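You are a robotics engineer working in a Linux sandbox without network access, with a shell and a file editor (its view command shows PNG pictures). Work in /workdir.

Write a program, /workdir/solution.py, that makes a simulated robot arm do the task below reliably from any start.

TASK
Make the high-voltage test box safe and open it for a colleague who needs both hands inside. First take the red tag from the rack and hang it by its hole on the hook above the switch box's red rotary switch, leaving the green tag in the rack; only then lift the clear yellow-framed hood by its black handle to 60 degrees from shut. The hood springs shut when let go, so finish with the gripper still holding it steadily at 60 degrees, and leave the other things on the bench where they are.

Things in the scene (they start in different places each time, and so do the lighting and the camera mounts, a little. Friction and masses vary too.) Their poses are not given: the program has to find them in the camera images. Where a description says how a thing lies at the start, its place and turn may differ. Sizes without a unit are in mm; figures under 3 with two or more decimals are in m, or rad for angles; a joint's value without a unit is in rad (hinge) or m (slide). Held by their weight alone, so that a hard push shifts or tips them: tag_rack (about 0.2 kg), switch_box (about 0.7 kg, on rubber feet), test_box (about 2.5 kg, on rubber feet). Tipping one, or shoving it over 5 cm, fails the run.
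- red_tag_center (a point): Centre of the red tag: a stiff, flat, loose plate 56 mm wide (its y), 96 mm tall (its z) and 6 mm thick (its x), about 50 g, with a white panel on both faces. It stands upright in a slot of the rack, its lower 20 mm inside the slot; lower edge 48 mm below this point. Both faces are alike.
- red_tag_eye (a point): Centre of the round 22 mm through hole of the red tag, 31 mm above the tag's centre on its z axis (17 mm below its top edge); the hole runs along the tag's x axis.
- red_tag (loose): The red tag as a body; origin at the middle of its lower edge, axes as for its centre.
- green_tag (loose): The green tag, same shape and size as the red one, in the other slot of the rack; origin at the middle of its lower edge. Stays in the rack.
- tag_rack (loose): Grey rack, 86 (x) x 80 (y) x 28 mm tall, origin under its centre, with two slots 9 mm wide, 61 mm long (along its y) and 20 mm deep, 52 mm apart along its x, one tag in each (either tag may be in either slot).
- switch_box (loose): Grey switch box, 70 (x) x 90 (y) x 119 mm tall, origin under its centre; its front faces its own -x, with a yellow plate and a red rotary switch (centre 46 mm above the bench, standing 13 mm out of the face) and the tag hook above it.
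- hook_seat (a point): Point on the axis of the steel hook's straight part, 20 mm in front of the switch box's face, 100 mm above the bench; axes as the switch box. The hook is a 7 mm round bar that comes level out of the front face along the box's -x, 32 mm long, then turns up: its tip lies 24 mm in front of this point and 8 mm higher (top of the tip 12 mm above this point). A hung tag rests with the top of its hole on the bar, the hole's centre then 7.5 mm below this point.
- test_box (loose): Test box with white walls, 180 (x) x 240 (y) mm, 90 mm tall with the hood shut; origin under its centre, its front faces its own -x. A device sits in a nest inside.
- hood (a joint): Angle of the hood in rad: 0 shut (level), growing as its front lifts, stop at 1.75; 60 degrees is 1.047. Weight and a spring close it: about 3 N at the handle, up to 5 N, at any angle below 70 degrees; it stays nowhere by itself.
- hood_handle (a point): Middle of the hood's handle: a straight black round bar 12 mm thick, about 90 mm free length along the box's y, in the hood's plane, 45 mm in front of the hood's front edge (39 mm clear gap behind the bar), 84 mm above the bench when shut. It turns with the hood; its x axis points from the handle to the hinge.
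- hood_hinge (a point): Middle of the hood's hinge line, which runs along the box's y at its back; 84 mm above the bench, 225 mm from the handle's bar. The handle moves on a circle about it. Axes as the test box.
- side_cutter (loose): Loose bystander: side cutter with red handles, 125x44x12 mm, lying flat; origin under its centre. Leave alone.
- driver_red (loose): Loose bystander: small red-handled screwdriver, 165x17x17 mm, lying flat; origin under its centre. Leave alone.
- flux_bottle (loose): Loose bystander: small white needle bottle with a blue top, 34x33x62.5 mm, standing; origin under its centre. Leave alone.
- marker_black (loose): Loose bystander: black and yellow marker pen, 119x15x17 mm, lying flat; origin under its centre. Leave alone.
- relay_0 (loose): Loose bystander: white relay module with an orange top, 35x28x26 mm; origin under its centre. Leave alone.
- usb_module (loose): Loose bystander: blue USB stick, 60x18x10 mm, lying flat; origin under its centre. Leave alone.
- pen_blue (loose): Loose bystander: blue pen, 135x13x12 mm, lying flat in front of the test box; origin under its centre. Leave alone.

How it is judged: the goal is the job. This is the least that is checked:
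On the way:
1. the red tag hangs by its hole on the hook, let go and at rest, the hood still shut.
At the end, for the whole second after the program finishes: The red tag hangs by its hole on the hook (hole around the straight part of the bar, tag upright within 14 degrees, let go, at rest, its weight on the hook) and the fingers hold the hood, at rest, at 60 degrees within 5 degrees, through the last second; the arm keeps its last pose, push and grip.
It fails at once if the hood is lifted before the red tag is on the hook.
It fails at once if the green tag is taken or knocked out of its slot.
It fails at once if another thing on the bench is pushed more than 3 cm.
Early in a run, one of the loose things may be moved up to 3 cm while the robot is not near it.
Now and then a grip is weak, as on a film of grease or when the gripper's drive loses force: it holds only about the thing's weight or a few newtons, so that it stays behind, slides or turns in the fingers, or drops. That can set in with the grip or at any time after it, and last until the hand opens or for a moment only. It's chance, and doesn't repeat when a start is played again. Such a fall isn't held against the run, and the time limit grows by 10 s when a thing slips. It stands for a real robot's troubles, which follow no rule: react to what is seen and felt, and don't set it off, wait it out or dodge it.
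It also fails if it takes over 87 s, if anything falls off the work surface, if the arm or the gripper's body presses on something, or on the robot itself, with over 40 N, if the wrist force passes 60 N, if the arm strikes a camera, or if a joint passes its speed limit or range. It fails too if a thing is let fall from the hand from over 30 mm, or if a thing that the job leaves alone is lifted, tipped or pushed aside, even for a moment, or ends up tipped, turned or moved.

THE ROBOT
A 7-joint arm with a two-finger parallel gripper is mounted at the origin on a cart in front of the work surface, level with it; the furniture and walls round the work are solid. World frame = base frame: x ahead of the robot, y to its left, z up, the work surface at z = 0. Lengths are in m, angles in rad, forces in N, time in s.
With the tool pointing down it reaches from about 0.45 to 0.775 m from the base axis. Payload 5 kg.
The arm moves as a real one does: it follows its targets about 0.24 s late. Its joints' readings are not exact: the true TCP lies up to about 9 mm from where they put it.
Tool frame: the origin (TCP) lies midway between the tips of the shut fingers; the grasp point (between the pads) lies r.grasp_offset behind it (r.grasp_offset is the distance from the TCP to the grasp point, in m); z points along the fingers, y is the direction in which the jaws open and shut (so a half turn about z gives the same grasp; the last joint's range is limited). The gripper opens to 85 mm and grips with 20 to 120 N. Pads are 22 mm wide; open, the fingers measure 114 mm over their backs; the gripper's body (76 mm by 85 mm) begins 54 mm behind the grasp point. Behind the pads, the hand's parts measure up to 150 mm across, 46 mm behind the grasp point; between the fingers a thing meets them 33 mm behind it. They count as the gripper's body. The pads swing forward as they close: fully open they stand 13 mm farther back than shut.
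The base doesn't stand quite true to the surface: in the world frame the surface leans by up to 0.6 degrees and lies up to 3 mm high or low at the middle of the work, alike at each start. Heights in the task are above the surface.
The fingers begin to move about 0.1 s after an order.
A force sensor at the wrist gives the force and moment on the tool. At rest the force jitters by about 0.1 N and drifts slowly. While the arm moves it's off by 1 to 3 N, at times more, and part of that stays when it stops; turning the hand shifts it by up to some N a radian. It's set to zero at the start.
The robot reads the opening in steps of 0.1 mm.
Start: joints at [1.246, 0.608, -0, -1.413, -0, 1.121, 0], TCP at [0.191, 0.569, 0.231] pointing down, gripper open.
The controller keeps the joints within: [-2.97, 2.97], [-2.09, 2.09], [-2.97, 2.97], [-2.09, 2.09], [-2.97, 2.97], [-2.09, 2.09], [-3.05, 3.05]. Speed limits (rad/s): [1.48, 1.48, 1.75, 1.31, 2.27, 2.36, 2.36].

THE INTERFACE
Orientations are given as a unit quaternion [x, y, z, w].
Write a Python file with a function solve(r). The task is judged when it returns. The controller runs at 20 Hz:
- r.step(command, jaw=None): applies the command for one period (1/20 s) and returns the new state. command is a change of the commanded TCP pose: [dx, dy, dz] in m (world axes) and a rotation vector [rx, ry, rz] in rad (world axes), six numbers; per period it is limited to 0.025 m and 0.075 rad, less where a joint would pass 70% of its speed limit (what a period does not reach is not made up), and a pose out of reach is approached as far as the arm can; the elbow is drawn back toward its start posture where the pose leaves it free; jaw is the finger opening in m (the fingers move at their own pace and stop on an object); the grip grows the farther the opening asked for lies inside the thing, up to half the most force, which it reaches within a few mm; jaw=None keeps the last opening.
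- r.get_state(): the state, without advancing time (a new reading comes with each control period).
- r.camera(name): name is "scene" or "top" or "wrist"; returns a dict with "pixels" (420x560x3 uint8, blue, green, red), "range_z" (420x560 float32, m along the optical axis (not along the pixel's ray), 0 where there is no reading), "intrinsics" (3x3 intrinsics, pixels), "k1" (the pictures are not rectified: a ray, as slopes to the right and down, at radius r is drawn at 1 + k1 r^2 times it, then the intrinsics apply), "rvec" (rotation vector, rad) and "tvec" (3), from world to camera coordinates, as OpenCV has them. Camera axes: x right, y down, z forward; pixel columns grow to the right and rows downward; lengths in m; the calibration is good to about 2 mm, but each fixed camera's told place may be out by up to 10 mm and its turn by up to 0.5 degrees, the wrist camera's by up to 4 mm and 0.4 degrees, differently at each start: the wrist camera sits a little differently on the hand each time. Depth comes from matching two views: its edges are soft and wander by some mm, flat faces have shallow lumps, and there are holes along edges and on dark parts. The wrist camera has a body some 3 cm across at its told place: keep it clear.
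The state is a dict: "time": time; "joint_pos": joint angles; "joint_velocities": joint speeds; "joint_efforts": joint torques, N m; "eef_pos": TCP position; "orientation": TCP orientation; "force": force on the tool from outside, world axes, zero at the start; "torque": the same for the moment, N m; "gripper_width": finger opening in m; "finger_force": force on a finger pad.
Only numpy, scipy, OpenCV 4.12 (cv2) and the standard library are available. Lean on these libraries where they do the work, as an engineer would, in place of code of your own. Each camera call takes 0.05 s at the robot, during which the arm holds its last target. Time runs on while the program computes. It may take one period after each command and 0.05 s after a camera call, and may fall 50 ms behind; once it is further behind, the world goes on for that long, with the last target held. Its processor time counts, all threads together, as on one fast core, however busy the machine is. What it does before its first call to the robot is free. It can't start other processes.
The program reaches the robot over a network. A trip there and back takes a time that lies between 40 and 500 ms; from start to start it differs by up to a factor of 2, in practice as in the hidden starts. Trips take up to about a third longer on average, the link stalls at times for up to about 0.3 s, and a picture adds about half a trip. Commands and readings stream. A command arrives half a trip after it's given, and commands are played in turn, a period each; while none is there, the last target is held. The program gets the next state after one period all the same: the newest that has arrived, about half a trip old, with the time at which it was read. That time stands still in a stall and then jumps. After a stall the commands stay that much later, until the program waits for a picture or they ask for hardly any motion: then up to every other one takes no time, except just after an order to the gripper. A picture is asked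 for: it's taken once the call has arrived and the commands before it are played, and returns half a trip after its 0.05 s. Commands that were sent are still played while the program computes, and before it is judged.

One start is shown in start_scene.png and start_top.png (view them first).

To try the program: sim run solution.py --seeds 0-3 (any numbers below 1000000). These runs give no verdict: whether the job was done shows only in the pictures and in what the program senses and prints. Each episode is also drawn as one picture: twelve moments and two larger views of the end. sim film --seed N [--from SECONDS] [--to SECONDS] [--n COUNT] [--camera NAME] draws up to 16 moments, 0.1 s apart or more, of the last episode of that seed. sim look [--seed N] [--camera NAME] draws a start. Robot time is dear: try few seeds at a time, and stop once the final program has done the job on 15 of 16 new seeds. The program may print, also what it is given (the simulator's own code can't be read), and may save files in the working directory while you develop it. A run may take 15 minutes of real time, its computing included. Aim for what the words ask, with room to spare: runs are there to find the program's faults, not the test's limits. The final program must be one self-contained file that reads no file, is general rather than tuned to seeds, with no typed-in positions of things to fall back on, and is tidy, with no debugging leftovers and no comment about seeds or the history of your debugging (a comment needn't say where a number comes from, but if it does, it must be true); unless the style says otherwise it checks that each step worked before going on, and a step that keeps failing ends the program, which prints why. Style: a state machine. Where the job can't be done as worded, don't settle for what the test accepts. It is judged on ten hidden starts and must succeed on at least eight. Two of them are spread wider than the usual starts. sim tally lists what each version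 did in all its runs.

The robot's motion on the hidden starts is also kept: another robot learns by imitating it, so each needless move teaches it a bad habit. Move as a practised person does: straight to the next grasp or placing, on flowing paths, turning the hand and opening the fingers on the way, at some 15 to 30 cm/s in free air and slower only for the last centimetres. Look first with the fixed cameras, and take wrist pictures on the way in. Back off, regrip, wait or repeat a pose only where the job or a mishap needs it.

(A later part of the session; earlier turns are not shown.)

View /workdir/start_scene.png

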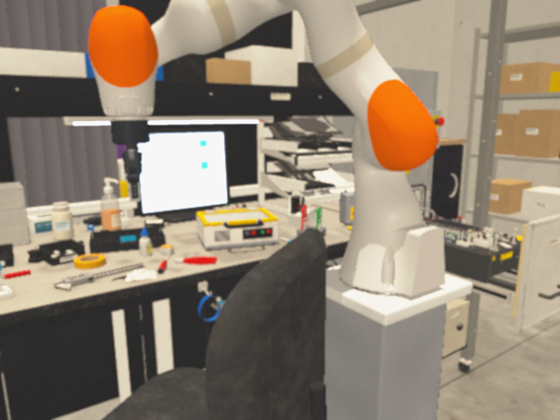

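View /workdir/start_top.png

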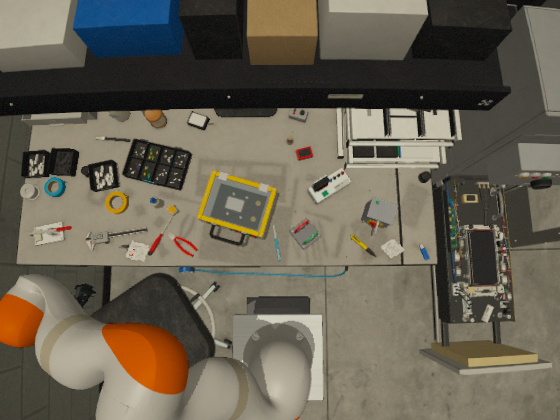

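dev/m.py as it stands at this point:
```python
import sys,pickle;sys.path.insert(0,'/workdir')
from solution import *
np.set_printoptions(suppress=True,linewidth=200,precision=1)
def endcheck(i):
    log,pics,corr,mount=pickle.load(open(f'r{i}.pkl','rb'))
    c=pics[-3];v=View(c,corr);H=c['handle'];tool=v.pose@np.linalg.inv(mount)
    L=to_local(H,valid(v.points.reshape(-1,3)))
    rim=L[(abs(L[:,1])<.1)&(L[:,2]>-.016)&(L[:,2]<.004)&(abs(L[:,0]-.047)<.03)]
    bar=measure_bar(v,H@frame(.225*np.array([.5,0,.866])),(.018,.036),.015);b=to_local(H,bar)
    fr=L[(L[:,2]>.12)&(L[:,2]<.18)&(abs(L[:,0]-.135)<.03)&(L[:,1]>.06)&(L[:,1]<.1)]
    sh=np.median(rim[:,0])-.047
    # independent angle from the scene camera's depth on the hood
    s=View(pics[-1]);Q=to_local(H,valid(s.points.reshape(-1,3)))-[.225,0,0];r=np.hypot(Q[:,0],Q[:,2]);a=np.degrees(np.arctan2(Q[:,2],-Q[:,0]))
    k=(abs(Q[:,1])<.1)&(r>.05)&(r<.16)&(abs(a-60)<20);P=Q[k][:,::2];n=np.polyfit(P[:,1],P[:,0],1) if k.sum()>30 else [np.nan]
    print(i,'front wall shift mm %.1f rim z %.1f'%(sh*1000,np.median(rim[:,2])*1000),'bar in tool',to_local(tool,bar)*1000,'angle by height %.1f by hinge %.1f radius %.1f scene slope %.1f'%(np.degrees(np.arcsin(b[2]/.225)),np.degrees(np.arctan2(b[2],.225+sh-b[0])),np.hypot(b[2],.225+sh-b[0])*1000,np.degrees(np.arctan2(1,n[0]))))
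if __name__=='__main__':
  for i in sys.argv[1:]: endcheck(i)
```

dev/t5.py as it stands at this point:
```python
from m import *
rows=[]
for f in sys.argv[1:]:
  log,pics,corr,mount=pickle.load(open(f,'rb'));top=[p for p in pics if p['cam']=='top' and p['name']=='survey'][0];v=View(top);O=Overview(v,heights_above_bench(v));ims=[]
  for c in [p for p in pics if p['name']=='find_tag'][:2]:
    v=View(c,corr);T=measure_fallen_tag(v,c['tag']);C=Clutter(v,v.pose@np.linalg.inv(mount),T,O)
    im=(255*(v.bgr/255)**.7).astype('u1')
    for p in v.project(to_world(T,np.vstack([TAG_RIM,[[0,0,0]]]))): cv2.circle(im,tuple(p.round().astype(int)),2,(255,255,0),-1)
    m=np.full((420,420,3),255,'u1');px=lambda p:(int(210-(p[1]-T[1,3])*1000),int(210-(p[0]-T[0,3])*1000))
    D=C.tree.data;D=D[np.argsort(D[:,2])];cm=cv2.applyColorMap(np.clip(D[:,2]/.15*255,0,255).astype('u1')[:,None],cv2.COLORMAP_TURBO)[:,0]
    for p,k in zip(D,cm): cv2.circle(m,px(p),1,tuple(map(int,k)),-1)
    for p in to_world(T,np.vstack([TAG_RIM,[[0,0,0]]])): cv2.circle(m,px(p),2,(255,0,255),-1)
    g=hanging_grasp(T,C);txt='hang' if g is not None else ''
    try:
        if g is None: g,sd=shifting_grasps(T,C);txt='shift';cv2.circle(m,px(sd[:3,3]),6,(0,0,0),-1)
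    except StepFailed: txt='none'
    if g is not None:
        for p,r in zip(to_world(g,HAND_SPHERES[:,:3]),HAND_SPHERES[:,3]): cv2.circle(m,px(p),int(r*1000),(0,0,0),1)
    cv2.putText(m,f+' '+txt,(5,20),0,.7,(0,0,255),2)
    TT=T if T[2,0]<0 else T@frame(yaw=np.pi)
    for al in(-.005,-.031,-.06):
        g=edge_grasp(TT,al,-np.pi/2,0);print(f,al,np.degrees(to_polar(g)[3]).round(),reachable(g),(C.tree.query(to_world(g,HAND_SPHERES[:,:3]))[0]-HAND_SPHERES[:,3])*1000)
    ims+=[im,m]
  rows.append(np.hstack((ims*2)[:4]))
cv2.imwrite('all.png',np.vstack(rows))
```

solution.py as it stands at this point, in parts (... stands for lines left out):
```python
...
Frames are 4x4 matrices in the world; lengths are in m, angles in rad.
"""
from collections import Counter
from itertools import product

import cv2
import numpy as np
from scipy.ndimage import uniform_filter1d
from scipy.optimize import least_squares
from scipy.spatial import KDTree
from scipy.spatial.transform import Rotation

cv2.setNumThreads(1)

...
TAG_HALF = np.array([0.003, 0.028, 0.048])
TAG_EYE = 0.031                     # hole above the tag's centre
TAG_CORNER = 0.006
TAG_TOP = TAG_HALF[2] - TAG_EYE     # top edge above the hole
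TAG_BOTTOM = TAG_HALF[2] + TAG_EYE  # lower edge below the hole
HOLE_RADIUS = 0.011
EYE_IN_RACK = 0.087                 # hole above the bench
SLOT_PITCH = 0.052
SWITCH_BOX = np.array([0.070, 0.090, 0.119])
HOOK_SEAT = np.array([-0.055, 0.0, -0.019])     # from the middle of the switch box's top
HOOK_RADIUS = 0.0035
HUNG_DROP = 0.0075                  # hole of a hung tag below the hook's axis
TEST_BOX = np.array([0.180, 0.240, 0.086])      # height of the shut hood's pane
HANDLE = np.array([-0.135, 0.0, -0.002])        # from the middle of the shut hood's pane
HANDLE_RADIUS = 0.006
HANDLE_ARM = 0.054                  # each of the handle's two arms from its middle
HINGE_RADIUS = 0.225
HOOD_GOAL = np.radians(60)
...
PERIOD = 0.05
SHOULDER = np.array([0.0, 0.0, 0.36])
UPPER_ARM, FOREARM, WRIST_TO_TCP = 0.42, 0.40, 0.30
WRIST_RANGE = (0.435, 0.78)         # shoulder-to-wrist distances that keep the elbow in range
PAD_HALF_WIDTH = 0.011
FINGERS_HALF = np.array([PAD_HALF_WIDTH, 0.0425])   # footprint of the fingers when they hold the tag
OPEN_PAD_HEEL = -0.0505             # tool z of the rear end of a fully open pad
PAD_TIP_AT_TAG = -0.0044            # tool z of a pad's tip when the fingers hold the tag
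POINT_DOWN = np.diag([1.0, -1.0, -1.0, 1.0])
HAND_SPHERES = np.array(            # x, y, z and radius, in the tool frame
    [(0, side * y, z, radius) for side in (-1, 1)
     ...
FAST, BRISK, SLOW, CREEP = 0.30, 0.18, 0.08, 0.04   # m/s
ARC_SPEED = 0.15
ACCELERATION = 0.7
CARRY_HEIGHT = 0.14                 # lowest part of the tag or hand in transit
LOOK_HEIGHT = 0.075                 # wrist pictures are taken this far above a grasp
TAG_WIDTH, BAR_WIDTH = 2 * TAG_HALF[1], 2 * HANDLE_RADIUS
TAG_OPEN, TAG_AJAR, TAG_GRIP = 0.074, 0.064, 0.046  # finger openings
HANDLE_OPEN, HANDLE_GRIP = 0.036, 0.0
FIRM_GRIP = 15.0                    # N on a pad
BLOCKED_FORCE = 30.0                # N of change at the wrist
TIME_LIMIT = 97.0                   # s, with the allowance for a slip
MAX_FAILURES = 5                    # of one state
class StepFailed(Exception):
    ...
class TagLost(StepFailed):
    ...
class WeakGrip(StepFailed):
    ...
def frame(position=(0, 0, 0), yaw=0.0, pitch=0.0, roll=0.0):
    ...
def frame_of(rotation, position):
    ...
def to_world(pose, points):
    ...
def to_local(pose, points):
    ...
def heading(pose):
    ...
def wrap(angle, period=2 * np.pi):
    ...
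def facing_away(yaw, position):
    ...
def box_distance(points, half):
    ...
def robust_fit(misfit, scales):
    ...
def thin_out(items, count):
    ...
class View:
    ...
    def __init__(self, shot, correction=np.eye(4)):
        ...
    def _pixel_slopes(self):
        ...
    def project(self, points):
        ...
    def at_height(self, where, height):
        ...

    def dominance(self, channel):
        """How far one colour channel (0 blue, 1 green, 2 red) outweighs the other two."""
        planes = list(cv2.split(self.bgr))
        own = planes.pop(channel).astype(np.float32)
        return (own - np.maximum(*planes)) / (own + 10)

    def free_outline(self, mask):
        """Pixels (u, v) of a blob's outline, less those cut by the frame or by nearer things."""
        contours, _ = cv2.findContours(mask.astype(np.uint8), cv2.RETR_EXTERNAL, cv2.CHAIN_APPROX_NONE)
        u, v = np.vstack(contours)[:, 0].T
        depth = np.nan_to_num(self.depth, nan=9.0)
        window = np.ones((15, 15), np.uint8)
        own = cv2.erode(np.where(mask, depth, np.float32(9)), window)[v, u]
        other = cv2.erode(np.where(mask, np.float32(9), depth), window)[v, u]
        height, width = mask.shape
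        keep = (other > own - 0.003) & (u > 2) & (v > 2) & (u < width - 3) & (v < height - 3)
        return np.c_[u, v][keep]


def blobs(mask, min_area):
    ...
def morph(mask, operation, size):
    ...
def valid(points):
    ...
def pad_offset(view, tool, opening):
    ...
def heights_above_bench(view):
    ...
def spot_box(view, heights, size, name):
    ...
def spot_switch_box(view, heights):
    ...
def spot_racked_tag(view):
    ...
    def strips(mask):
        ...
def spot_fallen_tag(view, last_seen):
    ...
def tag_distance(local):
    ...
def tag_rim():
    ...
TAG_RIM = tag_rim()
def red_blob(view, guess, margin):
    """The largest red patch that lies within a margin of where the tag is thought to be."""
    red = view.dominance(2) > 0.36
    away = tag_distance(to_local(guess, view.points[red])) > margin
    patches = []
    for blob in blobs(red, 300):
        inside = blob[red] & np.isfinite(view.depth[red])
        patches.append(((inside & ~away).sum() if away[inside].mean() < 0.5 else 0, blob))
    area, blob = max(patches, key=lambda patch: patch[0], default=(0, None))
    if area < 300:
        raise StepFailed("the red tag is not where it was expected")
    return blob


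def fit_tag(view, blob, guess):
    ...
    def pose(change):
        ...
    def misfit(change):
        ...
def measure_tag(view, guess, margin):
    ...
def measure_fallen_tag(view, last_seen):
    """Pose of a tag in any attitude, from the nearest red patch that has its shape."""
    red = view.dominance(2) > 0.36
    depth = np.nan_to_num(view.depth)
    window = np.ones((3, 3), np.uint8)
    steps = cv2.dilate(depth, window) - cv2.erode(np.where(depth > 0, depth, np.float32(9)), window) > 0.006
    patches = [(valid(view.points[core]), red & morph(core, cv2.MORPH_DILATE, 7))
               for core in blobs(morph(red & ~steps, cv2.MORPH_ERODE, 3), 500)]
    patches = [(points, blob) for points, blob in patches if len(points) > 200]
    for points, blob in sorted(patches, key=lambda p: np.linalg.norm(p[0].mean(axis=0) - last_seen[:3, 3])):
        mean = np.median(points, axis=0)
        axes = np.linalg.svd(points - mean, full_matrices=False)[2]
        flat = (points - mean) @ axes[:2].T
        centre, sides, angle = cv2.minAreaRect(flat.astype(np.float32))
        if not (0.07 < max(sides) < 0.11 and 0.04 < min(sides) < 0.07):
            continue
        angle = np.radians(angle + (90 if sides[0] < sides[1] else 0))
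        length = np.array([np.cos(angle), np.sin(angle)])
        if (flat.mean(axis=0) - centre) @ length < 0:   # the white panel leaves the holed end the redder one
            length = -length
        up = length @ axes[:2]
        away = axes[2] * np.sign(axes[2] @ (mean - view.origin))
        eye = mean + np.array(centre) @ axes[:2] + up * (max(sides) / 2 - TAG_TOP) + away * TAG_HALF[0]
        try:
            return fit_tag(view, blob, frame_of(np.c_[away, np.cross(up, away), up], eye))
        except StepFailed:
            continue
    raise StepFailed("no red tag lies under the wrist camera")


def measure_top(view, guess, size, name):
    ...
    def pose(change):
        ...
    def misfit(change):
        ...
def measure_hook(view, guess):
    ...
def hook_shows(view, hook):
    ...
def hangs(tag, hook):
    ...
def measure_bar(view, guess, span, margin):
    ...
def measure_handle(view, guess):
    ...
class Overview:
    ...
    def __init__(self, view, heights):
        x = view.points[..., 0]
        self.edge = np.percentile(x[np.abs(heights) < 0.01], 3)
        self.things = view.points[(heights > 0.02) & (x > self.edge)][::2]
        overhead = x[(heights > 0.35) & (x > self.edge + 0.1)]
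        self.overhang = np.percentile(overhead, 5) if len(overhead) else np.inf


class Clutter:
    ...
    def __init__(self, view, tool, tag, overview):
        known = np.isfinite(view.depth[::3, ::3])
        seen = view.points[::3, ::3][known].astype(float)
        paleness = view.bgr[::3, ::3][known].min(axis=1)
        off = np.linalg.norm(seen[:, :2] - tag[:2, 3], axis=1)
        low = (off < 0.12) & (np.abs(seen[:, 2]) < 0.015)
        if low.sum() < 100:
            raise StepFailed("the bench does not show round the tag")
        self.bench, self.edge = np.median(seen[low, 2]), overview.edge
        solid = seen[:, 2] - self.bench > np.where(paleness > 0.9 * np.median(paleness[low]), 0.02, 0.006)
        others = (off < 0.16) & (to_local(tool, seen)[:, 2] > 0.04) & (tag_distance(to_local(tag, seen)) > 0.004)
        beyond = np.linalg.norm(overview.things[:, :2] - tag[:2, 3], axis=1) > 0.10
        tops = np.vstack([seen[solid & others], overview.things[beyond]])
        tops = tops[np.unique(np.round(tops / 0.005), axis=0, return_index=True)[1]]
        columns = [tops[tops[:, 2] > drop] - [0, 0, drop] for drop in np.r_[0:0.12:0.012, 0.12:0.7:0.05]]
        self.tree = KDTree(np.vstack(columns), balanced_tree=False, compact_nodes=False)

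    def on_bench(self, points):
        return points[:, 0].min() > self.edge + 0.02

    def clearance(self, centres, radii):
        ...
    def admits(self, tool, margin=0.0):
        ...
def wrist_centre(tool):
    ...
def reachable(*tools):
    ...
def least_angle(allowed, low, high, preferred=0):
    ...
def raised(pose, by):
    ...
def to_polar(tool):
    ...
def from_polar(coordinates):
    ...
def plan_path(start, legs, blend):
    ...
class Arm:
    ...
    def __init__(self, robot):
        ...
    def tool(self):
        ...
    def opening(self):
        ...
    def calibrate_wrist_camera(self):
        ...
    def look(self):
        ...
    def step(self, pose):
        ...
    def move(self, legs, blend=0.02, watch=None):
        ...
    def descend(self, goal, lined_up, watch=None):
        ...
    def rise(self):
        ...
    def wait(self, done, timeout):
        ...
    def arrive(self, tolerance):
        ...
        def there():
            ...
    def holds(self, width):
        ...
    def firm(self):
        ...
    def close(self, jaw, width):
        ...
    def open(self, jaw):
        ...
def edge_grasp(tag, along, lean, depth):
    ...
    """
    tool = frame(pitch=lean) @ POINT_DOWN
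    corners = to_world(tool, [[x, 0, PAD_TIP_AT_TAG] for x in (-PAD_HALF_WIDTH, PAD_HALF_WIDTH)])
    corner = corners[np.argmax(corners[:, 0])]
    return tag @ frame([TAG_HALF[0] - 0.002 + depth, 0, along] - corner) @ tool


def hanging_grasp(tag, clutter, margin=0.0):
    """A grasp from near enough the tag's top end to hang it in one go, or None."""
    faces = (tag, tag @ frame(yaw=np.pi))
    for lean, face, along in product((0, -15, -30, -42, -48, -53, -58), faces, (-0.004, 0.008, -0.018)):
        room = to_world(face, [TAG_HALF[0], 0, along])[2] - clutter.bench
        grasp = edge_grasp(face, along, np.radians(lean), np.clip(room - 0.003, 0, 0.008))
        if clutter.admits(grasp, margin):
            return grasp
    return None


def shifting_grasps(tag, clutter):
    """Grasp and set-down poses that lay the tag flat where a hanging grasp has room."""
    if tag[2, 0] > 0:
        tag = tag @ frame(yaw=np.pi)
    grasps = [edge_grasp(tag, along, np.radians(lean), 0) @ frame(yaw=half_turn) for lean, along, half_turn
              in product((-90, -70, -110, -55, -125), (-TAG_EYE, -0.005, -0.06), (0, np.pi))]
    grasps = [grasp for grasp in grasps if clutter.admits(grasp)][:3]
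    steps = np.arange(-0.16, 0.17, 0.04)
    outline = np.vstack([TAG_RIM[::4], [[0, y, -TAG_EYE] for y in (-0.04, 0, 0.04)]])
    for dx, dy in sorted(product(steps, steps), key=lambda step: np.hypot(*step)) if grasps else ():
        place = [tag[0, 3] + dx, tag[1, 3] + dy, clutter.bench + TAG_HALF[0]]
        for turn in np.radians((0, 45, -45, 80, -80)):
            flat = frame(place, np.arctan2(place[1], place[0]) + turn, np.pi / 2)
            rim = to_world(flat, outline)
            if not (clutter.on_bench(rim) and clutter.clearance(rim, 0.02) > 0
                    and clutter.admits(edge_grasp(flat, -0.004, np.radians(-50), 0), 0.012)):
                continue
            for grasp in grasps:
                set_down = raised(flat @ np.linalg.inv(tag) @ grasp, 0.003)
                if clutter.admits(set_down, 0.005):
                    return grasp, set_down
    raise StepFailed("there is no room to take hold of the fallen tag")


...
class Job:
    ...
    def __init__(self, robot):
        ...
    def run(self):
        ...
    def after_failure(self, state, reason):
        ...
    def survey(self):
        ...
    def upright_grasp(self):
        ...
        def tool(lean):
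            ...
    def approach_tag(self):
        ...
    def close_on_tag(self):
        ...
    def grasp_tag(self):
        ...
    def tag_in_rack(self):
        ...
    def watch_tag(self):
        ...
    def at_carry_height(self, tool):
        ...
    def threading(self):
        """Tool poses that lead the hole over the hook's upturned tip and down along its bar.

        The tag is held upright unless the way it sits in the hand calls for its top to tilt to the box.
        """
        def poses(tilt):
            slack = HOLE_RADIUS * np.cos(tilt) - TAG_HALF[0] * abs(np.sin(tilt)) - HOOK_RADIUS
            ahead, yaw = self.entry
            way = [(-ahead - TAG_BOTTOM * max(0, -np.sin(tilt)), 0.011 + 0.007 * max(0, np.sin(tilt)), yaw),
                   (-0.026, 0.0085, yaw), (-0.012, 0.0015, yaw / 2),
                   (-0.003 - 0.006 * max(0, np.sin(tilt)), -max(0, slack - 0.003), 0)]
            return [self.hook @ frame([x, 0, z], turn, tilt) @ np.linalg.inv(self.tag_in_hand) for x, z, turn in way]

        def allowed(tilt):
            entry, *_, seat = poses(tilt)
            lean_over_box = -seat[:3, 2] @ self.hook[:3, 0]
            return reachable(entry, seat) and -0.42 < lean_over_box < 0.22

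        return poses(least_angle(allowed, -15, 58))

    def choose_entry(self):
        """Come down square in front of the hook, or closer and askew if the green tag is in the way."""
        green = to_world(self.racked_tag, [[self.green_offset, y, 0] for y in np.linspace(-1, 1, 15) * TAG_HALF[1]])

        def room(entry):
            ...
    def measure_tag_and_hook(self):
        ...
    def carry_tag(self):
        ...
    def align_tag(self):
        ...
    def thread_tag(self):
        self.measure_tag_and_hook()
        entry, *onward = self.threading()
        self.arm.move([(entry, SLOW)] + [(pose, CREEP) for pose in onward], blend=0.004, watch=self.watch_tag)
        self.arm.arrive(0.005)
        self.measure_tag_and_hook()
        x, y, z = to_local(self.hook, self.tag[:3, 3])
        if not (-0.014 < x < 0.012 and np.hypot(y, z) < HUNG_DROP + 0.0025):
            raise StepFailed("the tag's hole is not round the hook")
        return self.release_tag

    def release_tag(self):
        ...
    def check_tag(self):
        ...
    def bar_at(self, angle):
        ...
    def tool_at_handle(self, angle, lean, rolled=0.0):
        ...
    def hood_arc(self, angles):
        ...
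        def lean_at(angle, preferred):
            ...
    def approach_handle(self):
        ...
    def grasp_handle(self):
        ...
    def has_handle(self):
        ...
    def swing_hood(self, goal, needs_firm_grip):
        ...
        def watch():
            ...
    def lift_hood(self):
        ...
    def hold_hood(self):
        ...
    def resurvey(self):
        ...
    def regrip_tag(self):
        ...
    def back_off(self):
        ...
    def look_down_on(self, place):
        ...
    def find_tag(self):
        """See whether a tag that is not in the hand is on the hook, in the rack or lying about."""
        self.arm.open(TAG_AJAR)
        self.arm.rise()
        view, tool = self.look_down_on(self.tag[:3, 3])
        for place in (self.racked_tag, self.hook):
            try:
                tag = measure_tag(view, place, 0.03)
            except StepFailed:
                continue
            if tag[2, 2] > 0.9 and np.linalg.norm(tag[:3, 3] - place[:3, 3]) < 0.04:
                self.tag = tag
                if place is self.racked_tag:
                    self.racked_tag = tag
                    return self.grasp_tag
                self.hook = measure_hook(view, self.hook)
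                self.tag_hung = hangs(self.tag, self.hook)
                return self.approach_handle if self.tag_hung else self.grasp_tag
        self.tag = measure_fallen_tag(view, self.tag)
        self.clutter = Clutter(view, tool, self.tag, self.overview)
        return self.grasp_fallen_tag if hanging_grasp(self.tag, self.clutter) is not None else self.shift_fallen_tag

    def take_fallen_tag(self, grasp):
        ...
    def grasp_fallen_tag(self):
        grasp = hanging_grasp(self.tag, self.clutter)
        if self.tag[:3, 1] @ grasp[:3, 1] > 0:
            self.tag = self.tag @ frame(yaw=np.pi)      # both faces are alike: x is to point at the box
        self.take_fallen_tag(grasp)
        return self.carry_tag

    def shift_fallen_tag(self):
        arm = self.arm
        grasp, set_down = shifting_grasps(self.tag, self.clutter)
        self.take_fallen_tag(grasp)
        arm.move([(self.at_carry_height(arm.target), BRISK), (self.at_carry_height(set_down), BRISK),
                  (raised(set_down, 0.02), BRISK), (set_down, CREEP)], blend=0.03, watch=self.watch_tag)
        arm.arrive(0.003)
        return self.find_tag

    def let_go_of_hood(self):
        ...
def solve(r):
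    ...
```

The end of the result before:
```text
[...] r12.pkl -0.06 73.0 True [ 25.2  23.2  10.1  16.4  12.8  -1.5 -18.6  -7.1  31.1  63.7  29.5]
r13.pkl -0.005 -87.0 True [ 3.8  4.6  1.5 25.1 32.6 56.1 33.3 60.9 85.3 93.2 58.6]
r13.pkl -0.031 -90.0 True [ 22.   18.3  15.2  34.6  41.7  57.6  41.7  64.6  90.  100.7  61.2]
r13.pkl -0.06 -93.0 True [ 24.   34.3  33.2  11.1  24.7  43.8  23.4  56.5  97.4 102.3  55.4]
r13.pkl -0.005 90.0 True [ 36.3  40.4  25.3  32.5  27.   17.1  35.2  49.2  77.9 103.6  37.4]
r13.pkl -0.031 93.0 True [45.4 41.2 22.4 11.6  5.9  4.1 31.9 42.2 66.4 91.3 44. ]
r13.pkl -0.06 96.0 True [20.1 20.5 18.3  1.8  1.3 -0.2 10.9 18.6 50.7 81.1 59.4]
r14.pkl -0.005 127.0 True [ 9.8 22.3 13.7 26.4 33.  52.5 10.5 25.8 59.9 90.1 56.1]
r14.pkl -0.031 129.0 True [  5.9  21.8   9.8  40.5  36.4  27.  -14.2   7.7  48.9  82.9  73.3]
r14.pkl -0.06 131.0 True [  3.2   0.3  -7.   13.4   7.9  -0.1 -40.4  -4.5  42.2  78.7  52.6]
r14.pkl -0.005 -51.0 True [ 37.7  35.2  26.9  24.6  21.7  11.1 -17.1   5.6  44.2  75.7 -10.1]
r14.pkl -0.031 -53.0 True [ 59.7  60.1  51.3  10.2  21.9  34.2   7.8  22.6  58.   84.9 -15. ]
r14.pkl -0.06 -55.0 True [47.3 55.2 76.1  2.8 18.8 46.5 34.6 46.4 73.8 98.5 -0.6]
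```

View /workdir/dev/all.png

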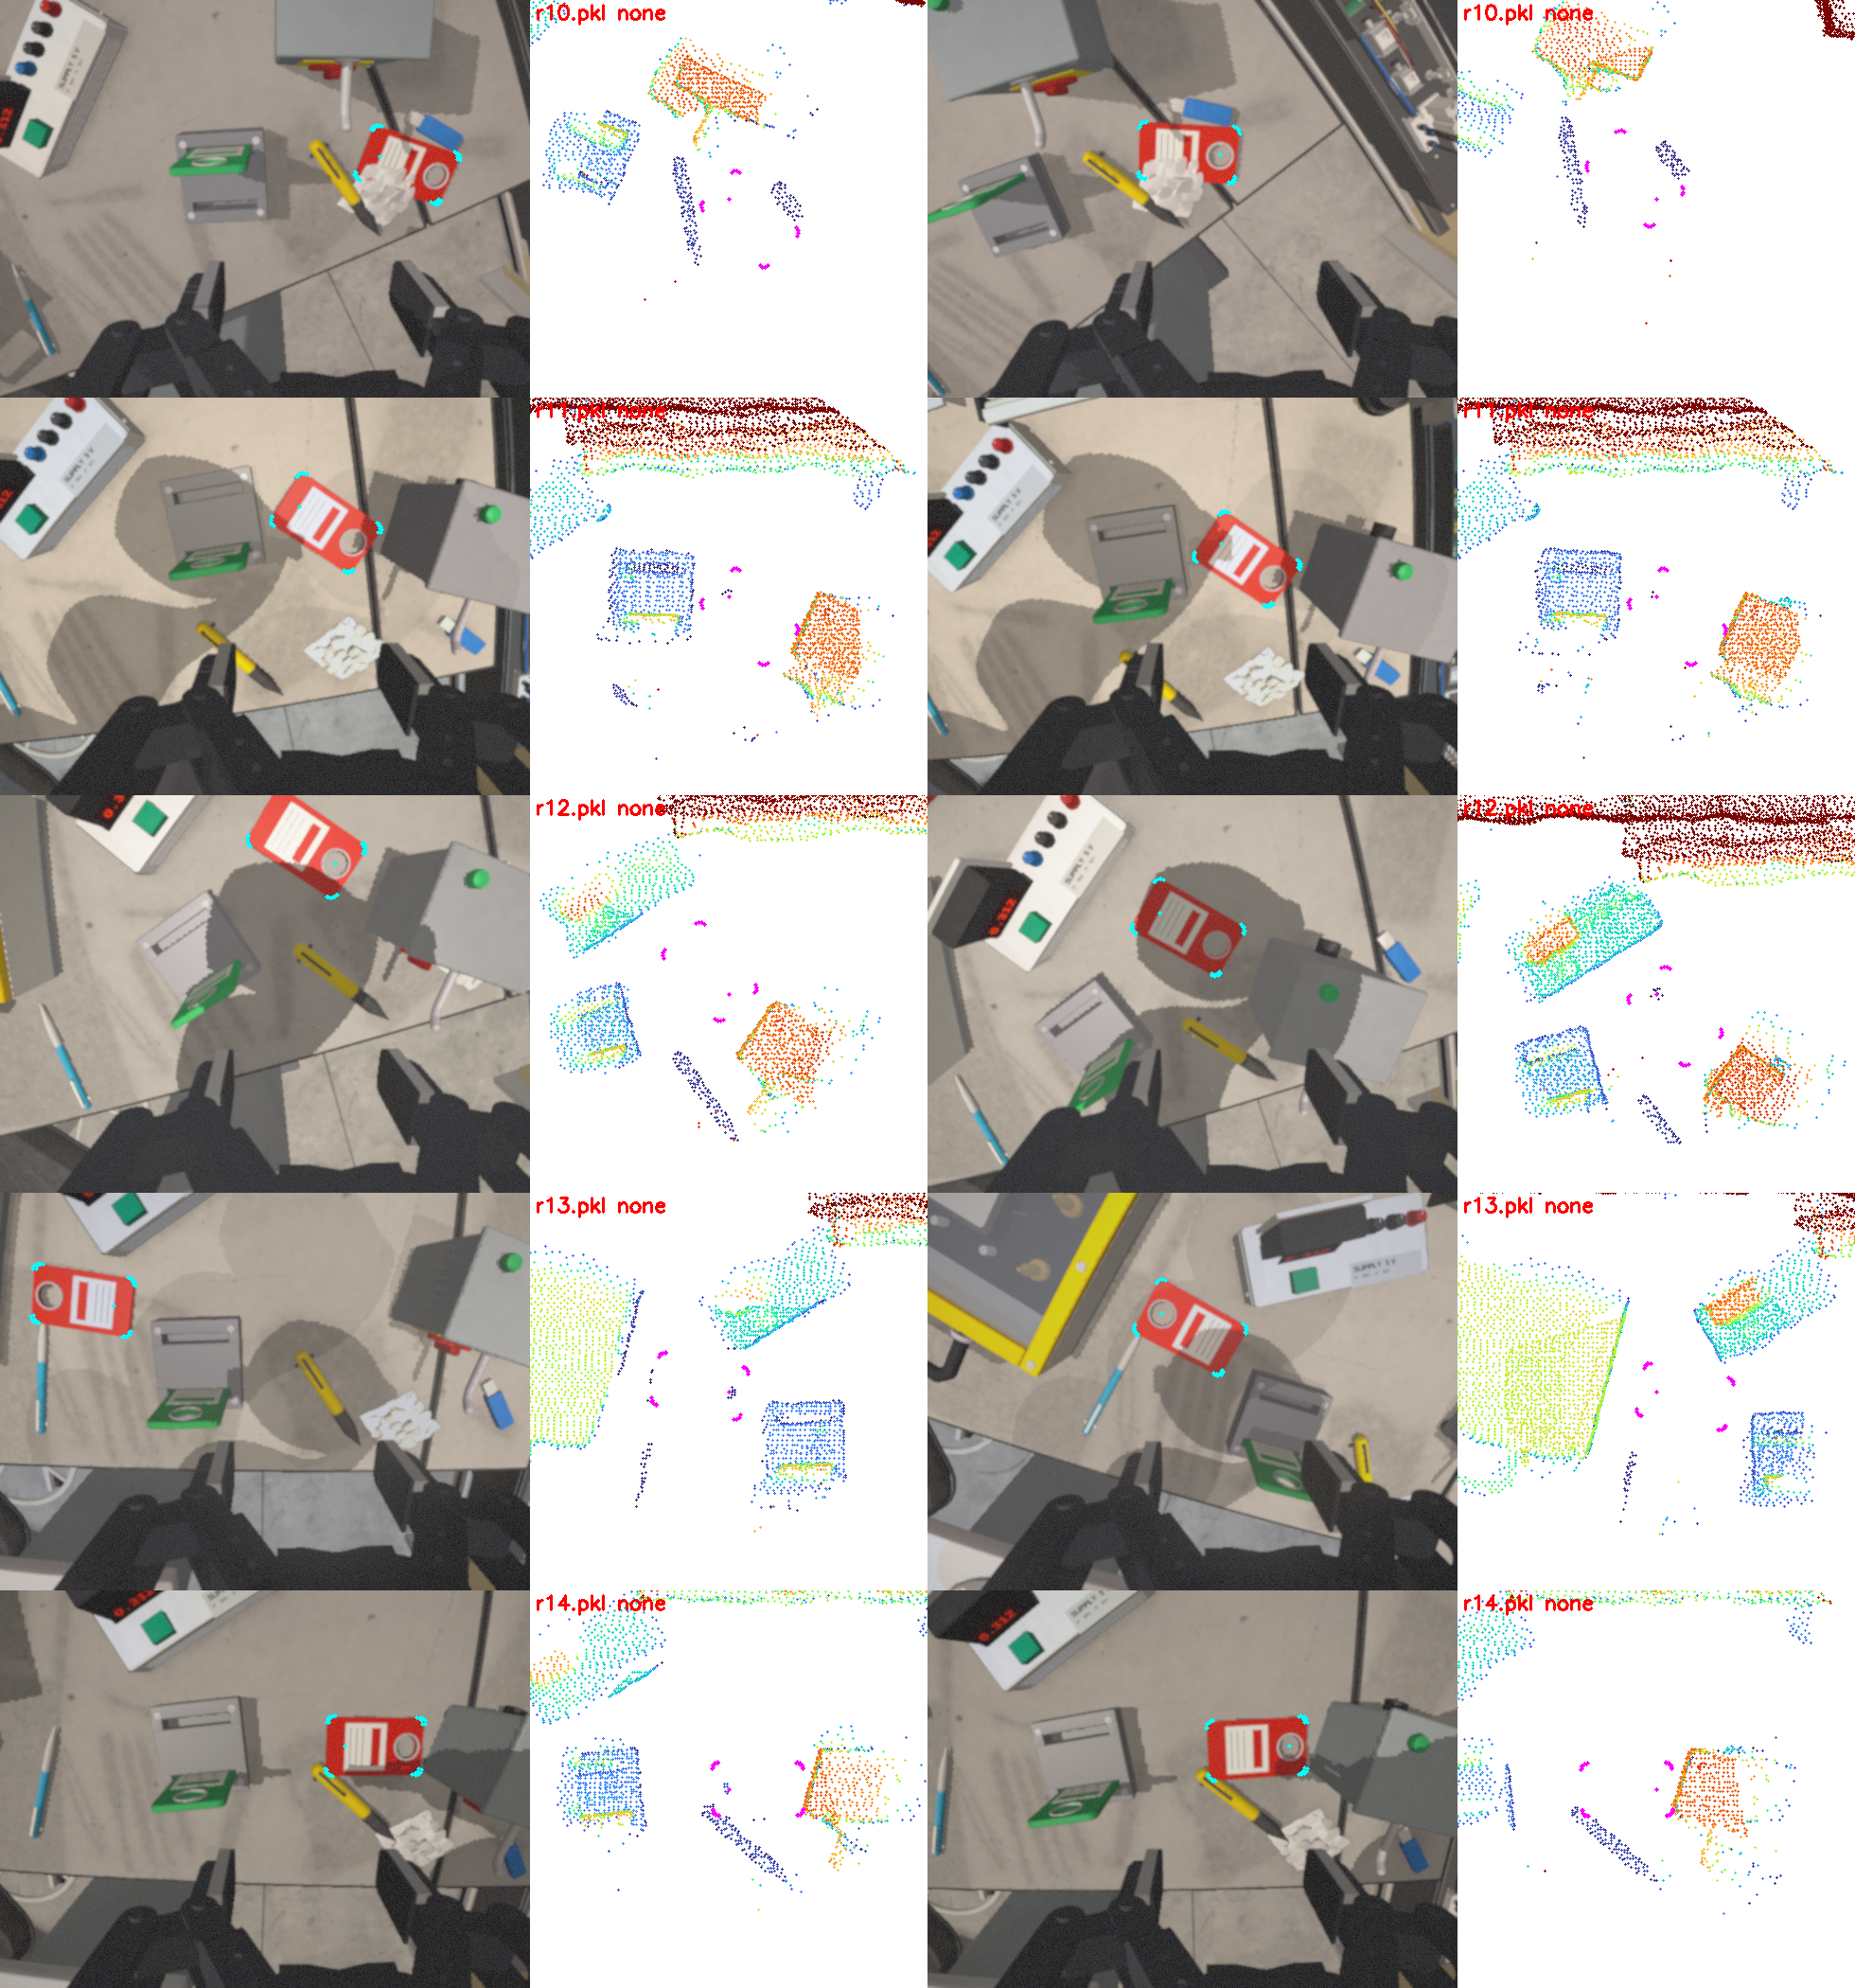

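```bash
cd /workdir; python3 - <<'E'
exec(open('dev/ed.py').read())
between("        length = np.array([np.cos(angle)","    raise StepFailed(\"no red tag lies",'''        up = np.array([np.cos(angle), np.sin(angle)]) @ axes[:2]
        away = axes[2] * np.sign(axes[2] @ (mean - view.origin))
        middle = frame_of(np.c_[away, np.cross(up, away), up], mean + np.array(centre) @ axes[:2] + away * TAG_HALF[0])
        try:
            tag = fit_tag(view, blob, middle @ frame([0, 0, TAG_EYE]))
            other_way = tag @ frame([0, 0, -2 * TAG_EYE], roll=np.pi)
            return fit_tag(view, blob, max(tag, other_way, key=redness_beside_hole))
        except StepFailed:
            continue
''')
rep('''    red = view.dominance(2) > 0.36
    depth = np.nan_to_num''','''    def redness_beside_hole(tag):
        """With the ends mixed up, these points fall on the white panel."""
        beside = [[-TAG_HALF[0], y, z] for y in (-0.019, -0.016, 0.016, 0.019) for z in np.linspace(-0.015, -0.005, 6)]
        u, v = view.project(to_world(tag, beside)).T
        return map_coordinates(red.astype(np.uint8), [v, u], order=0).sum()

    red = view.dominance(2) > 0.36
    depth = np.nan_to_num''')
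rep("import uniform_filter1d","import map_coordinates, uniform_filter1d")
rep("overhead = x[(heights > 0.35) & (x > self.edge + 0.1)]","overhead = x[(heights > 0.35) & (x > self.edge + 0.1) & (np.abs(view.points[..., 1]) < x / 2)]")
save()
E
cd dev; cat > t6.py <<'E'
from m import *
log,pics,corr,mount=pickle.load(open(sys.argv[1],'rb'));top=[p for p in pics if p['cam']=='top' and p['name']=='survey'][0];v=View(top);O=Overview(v,heights_above_bench(v));print(O.edge,O.overhang)
c=[p for p in pics if p['name']=='find_tag'][1];v=View(c,corr);T=measure_fallen_tag(v,c['tag']);C=Clutter(v,v.pose@np.linalg.inv(mount),T,O)
print(C.tree.data[(C.tree.data[:,2]>.15)&(C.tree.data[:,0]<.62)&(abs(C.tree.data[:,1])<.55)].shape)
for x in np.arange(.6,.35,-.04):
    row=''
    for y in np.arange(.3,-.55,-.04):
        n=0
        for turn in np.radians((0,30,-30,55,-55,80,-80)):
            flat=frame([x,y,.002],np.arctan2(y,x)+turn,np.pi/2);rim=to_world(flat,TAG_RIM)
            n+=C.on_bench(rim) and C.clearance(rim,.02)>0 and C.admits(edge_grasp(flat,-.004,np.radians(-50),0),.012)
        row+=f'{n} '
    print(round(x,2),row)
g=edge_grasp(frame([.45,-.1,.002],-.2,np.pi/2),-.004,np.radians(-50),0);print(to_world(g,HAND_SPHERES[:,:3])*1000,(C.tree.query(to_world(g,HAND_SPHERES[:,:3]))[0]-HAND_SPHERES[:,3])*1000,reachable(g),reachable(raised(g,.14)))
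E
python3 t6.py r11.pkl; python3 t6.py r13.pkl | head -10
```

```text
0.34033528 0.73566425
(0, 3)
0.6 0 0 0 0 0 0 0 0 0 0 0 0 0 0 0 0 0 0 0 0 0 0 
0.56 0 0 0 0 0 0 0 0 0 0 0 0 0 0 0 0 0 0 0 0 0 0 
0.52 0 0 0 0 0 0 0 0 0 0 0 0 0 0 0 0 0 0 0 0 0 0 
0.48 0 0 0 0 0 0 0 0 0 1 2 0 0 0 0 0 0 0 0 0 0 0 
0.44 0 0 0 0 0 0 0 0 1 2 2 3 2 1 0 0 0 0 0 0 0 0 
0.4 0 0 0 0 0 0 0 0 0 1 1 1 0 1 0 0 0 0 0 0 0 0 
0.36 0 0 0 0 0 0 0 0 0 0 0 0 0 0 0 0 0 0 0 0 0 0 
[[ 450.8  -64.5   15.4]
 [ 462.8  -63.8   29.2]
 [ 488.7  -58.9   58.3]
 [ 436.9 -133.1   15.4]
 [ 447.7 -138.3   29.2]
 [ 469.6 -153.    58.3]
 [ 507.5 -111.7   92.8]
 [ 539.  -118.   131.1]
 [ 576.8 -125.7  177.1]
 [ 624.  -135.3  234.5]
 [ 586.2 -107.2   65.4]] [104.  102.7  85.5 101.7  89.   65.8  34.2  15.   16.3   9.   -4.4] True True
0.33398694 0.72863865
(0, 3)
0.6 0 0 0 0 0 0 0 0 0 0 0 0 0 0 0 0 0 0 0 0 0 0 
0.56 0 0 0 0 0 0 0 0 0 0 0 0 0 0 0 0 0 0 0 0 0 0 
0.52 0 0 0 0 0 0 0 0 0 0 0 0 0 0 0 0 0 0 0 0 0 0 
0.48 0 0 0 0 0 0 0 0 0 0 0 0 0 0 0 0 0 0 0 0 0 0 
0.44 2 0 0 0 0 0 0 0 0 0 0 0 0 0 0 0 0 0 0 0 0 0 
0.4 2 0 0 0 0 0 0 0 0 0 0 0 0 0 0 0 0 1 0 0 0 0 
0.36 0 0 0 0 0 0 0 0 0 0 0 0 0 0 0 0 0 0 0 0 0 0 
[[ 450.8  -64.5   15.4]
```

```bash
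cd /workdir; python3 - <<'E'
exec(open('dev/ed.py').read())
rep('''    def free_outline(self''','''    def smooth(self, step):
        """Pixels with a depth reading and no larger step in depth next to them."""
        depth, window = np.nan_to_num(self.depth), np.ones((3, 3), np.uint8)
        nearest = cv2.erode(np.where(depth > 0, depth, np.float32(9)), window)
        return (depth > 0) & (cv2.dilate(depth, window) - nearest < step)

    def free_outline(self''')
between("    depth = np.nan_to_num(view.depth)\n    window","    patches = [(valid(view.points[core])","")
rep("blobs(morph(red & ~steps, cv2.MORPH_ERODE, 3), 500)","blobs(red & view.smooth(0.006), 500)")
rep("[(valid(view.points[core]), red & morph(core, cv2.MORPH_DILATE, 7))","[(valid(view.points[core]), red & morph(core, cv2.MORPH_DILATE, 5))")
rep("known = np.isfinite(view.depth[::3, ::3])","known = view.smooth(0.01)[::3, ::3]")
rep("self.edge + 0.02","self.edge + 0.005")
between("def hanging_grasp","def shifting_grasps",'''def hanging_grasp(tag, clutter, steepest):
    """A grasp from near enough the tag's top end to hang it in one go, or None."""
    leans = np.r_[np.radians([0, -15, -30]), np.linspace(np.radians(-45), steepest, 6)]
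    for lean, face, along in product(leans, (tag, tag @ frame(yaw=np.pi)), (-0.004, 0.006)):
        room = to_world(face, [TAG_HALF[0], 0, along])[2] - clutter.bench
        grasp = edge_grasp(face, along, lean, np.clip(room - 0.003, 0, 0.008))
        if clutter.admits(grasp, 0.002):
            return grasp
    return None


''')
rep("def shifting_grasps(tag, clutter):","def shifting_grasps(tag, clutter, steepest):")
rep("(-TAG_EYE, -0.005, -0.06), (0, np.pi))]","(-TAG_EYE, -0.018, -0.045, -0.003, -0.062), (0, np.pi))]")
rep("if clutter.admits(grasp)][:3]","if clutter.admits(grasp, 0.002)][:4]")
rep("np.arange(-0.16, 0.17, 0.04)","np.arange(-0.24, 0.25, 0.04)")
rep("edge_grasp(flat, -0.004, np.radians(-50), 0), 0.012)","edge_grasp(flat, -0.004, max(steepest + 0.1, -1.13), 0), 0.012)")
between("            slack = HOLE_RADIUS","            return [self.hook @ frame([x, 0, z], turn",'''            ahead, yaw = self.entry
            toward, away = max(0, np.sin(tilt)), max(0, -np.sin(tilt))
            end = -0.003 - HOLE_RADIUS * toward
            bend = min(-0.012, end - 0.005)
            hole_top = HOLE_RADIUS * np.cos(tilt) - TAG_HALF[0] * (toward + away)
            way = [(-ahead - TAG_BOTTOM * away, 0.011 + 0.007 * toward, yaw), (-0.026, 0.0085, yaw),
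                   (bend, 0.0015 - (bend + 0.012) * 2 / 3, yaw / 2), (end, HOOK_RADIUS + 0.003 - hole_top, 0)]
''')
rep("least_angle(allowed, -15, 58)","least_angle(allowed, -15, 62)")
rep("-0.014 < x < 0.012 and np.hypot","-0.019 < x < 0.012 and np.hypot")
rep("""        return self.grasp_fallen_tag if hanging_grasp(self.tag, self.clutter) is not None else self.shift_fallen_tag
""","""        in_one_go = hanging_grasp(self.tag, self.clutter, self.steepest_lean()) is not None
        return self.grasp_fallen_tag if in_one_go else self.shift_fallen_tag

    def steepest_lean(self):
        \"\"\"How far the hand may lean off the tag's plane: the tag's tilt plus the hand's at the hook.\"\"\"
        def allowed(lean):
            return reachable(self.hook @ frame([-0.055, 0, 0.005], pitch=lean) @ POINT_DOWN)

        return least_angle(allowed, -22, 12, preferred=-22) - np.radians(55)
""")
rep("        grasp = hanging_grasp(self.tag, self.clutter)\n","        grasp = hanging_grasp(self.tag, self.clutter, self.steepest_lean())\n")
rep("shifting_grasps(self.tag, self.clutter)","shifting_grasps(self.tag, self.clutter, self.steepest_lean())")
save()
E
cd dev; sed -i 's/g=hanging_grasp(T,C)/import time;t=time.time();st=Job.steepest_lean(type("x",(),dict(hook=c["hook"])));g=hanging_grasp(T,C,st)/; s/shifting_grasps(T,C)/shifting_grasps(T,C,st)/; /for al in/,+1d; s/^    TT=.*/    print(f,txt,np.degrees(st),time.time()-t)/' t5.py; python3 t5.py r10.pkl r11.pkl r12.pkl r13.pkl r14.pkl
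```

View /workdir/dev/all.png

```text
r10.pkl shift -77.0 0.019032716751098633
r10.pkl shift -77.0 0.01826333999633789
r11.pkl shift -77.0 0.031305551528930664
r11.pkl shift -77.0 0.01951432228088379
r12.pkl shift -65.0 0.0266268253326416
r12.pkl shift -65.0 0.026720762252807617
r13.pkl hang -77.0 0.0044896602630615234
r13.pkl hang -77.0 0.00499415397644043
r14.pkl shift -77.0 0.019861698150634766
r14.pkl shift -77.0 0.017678022384643555
```

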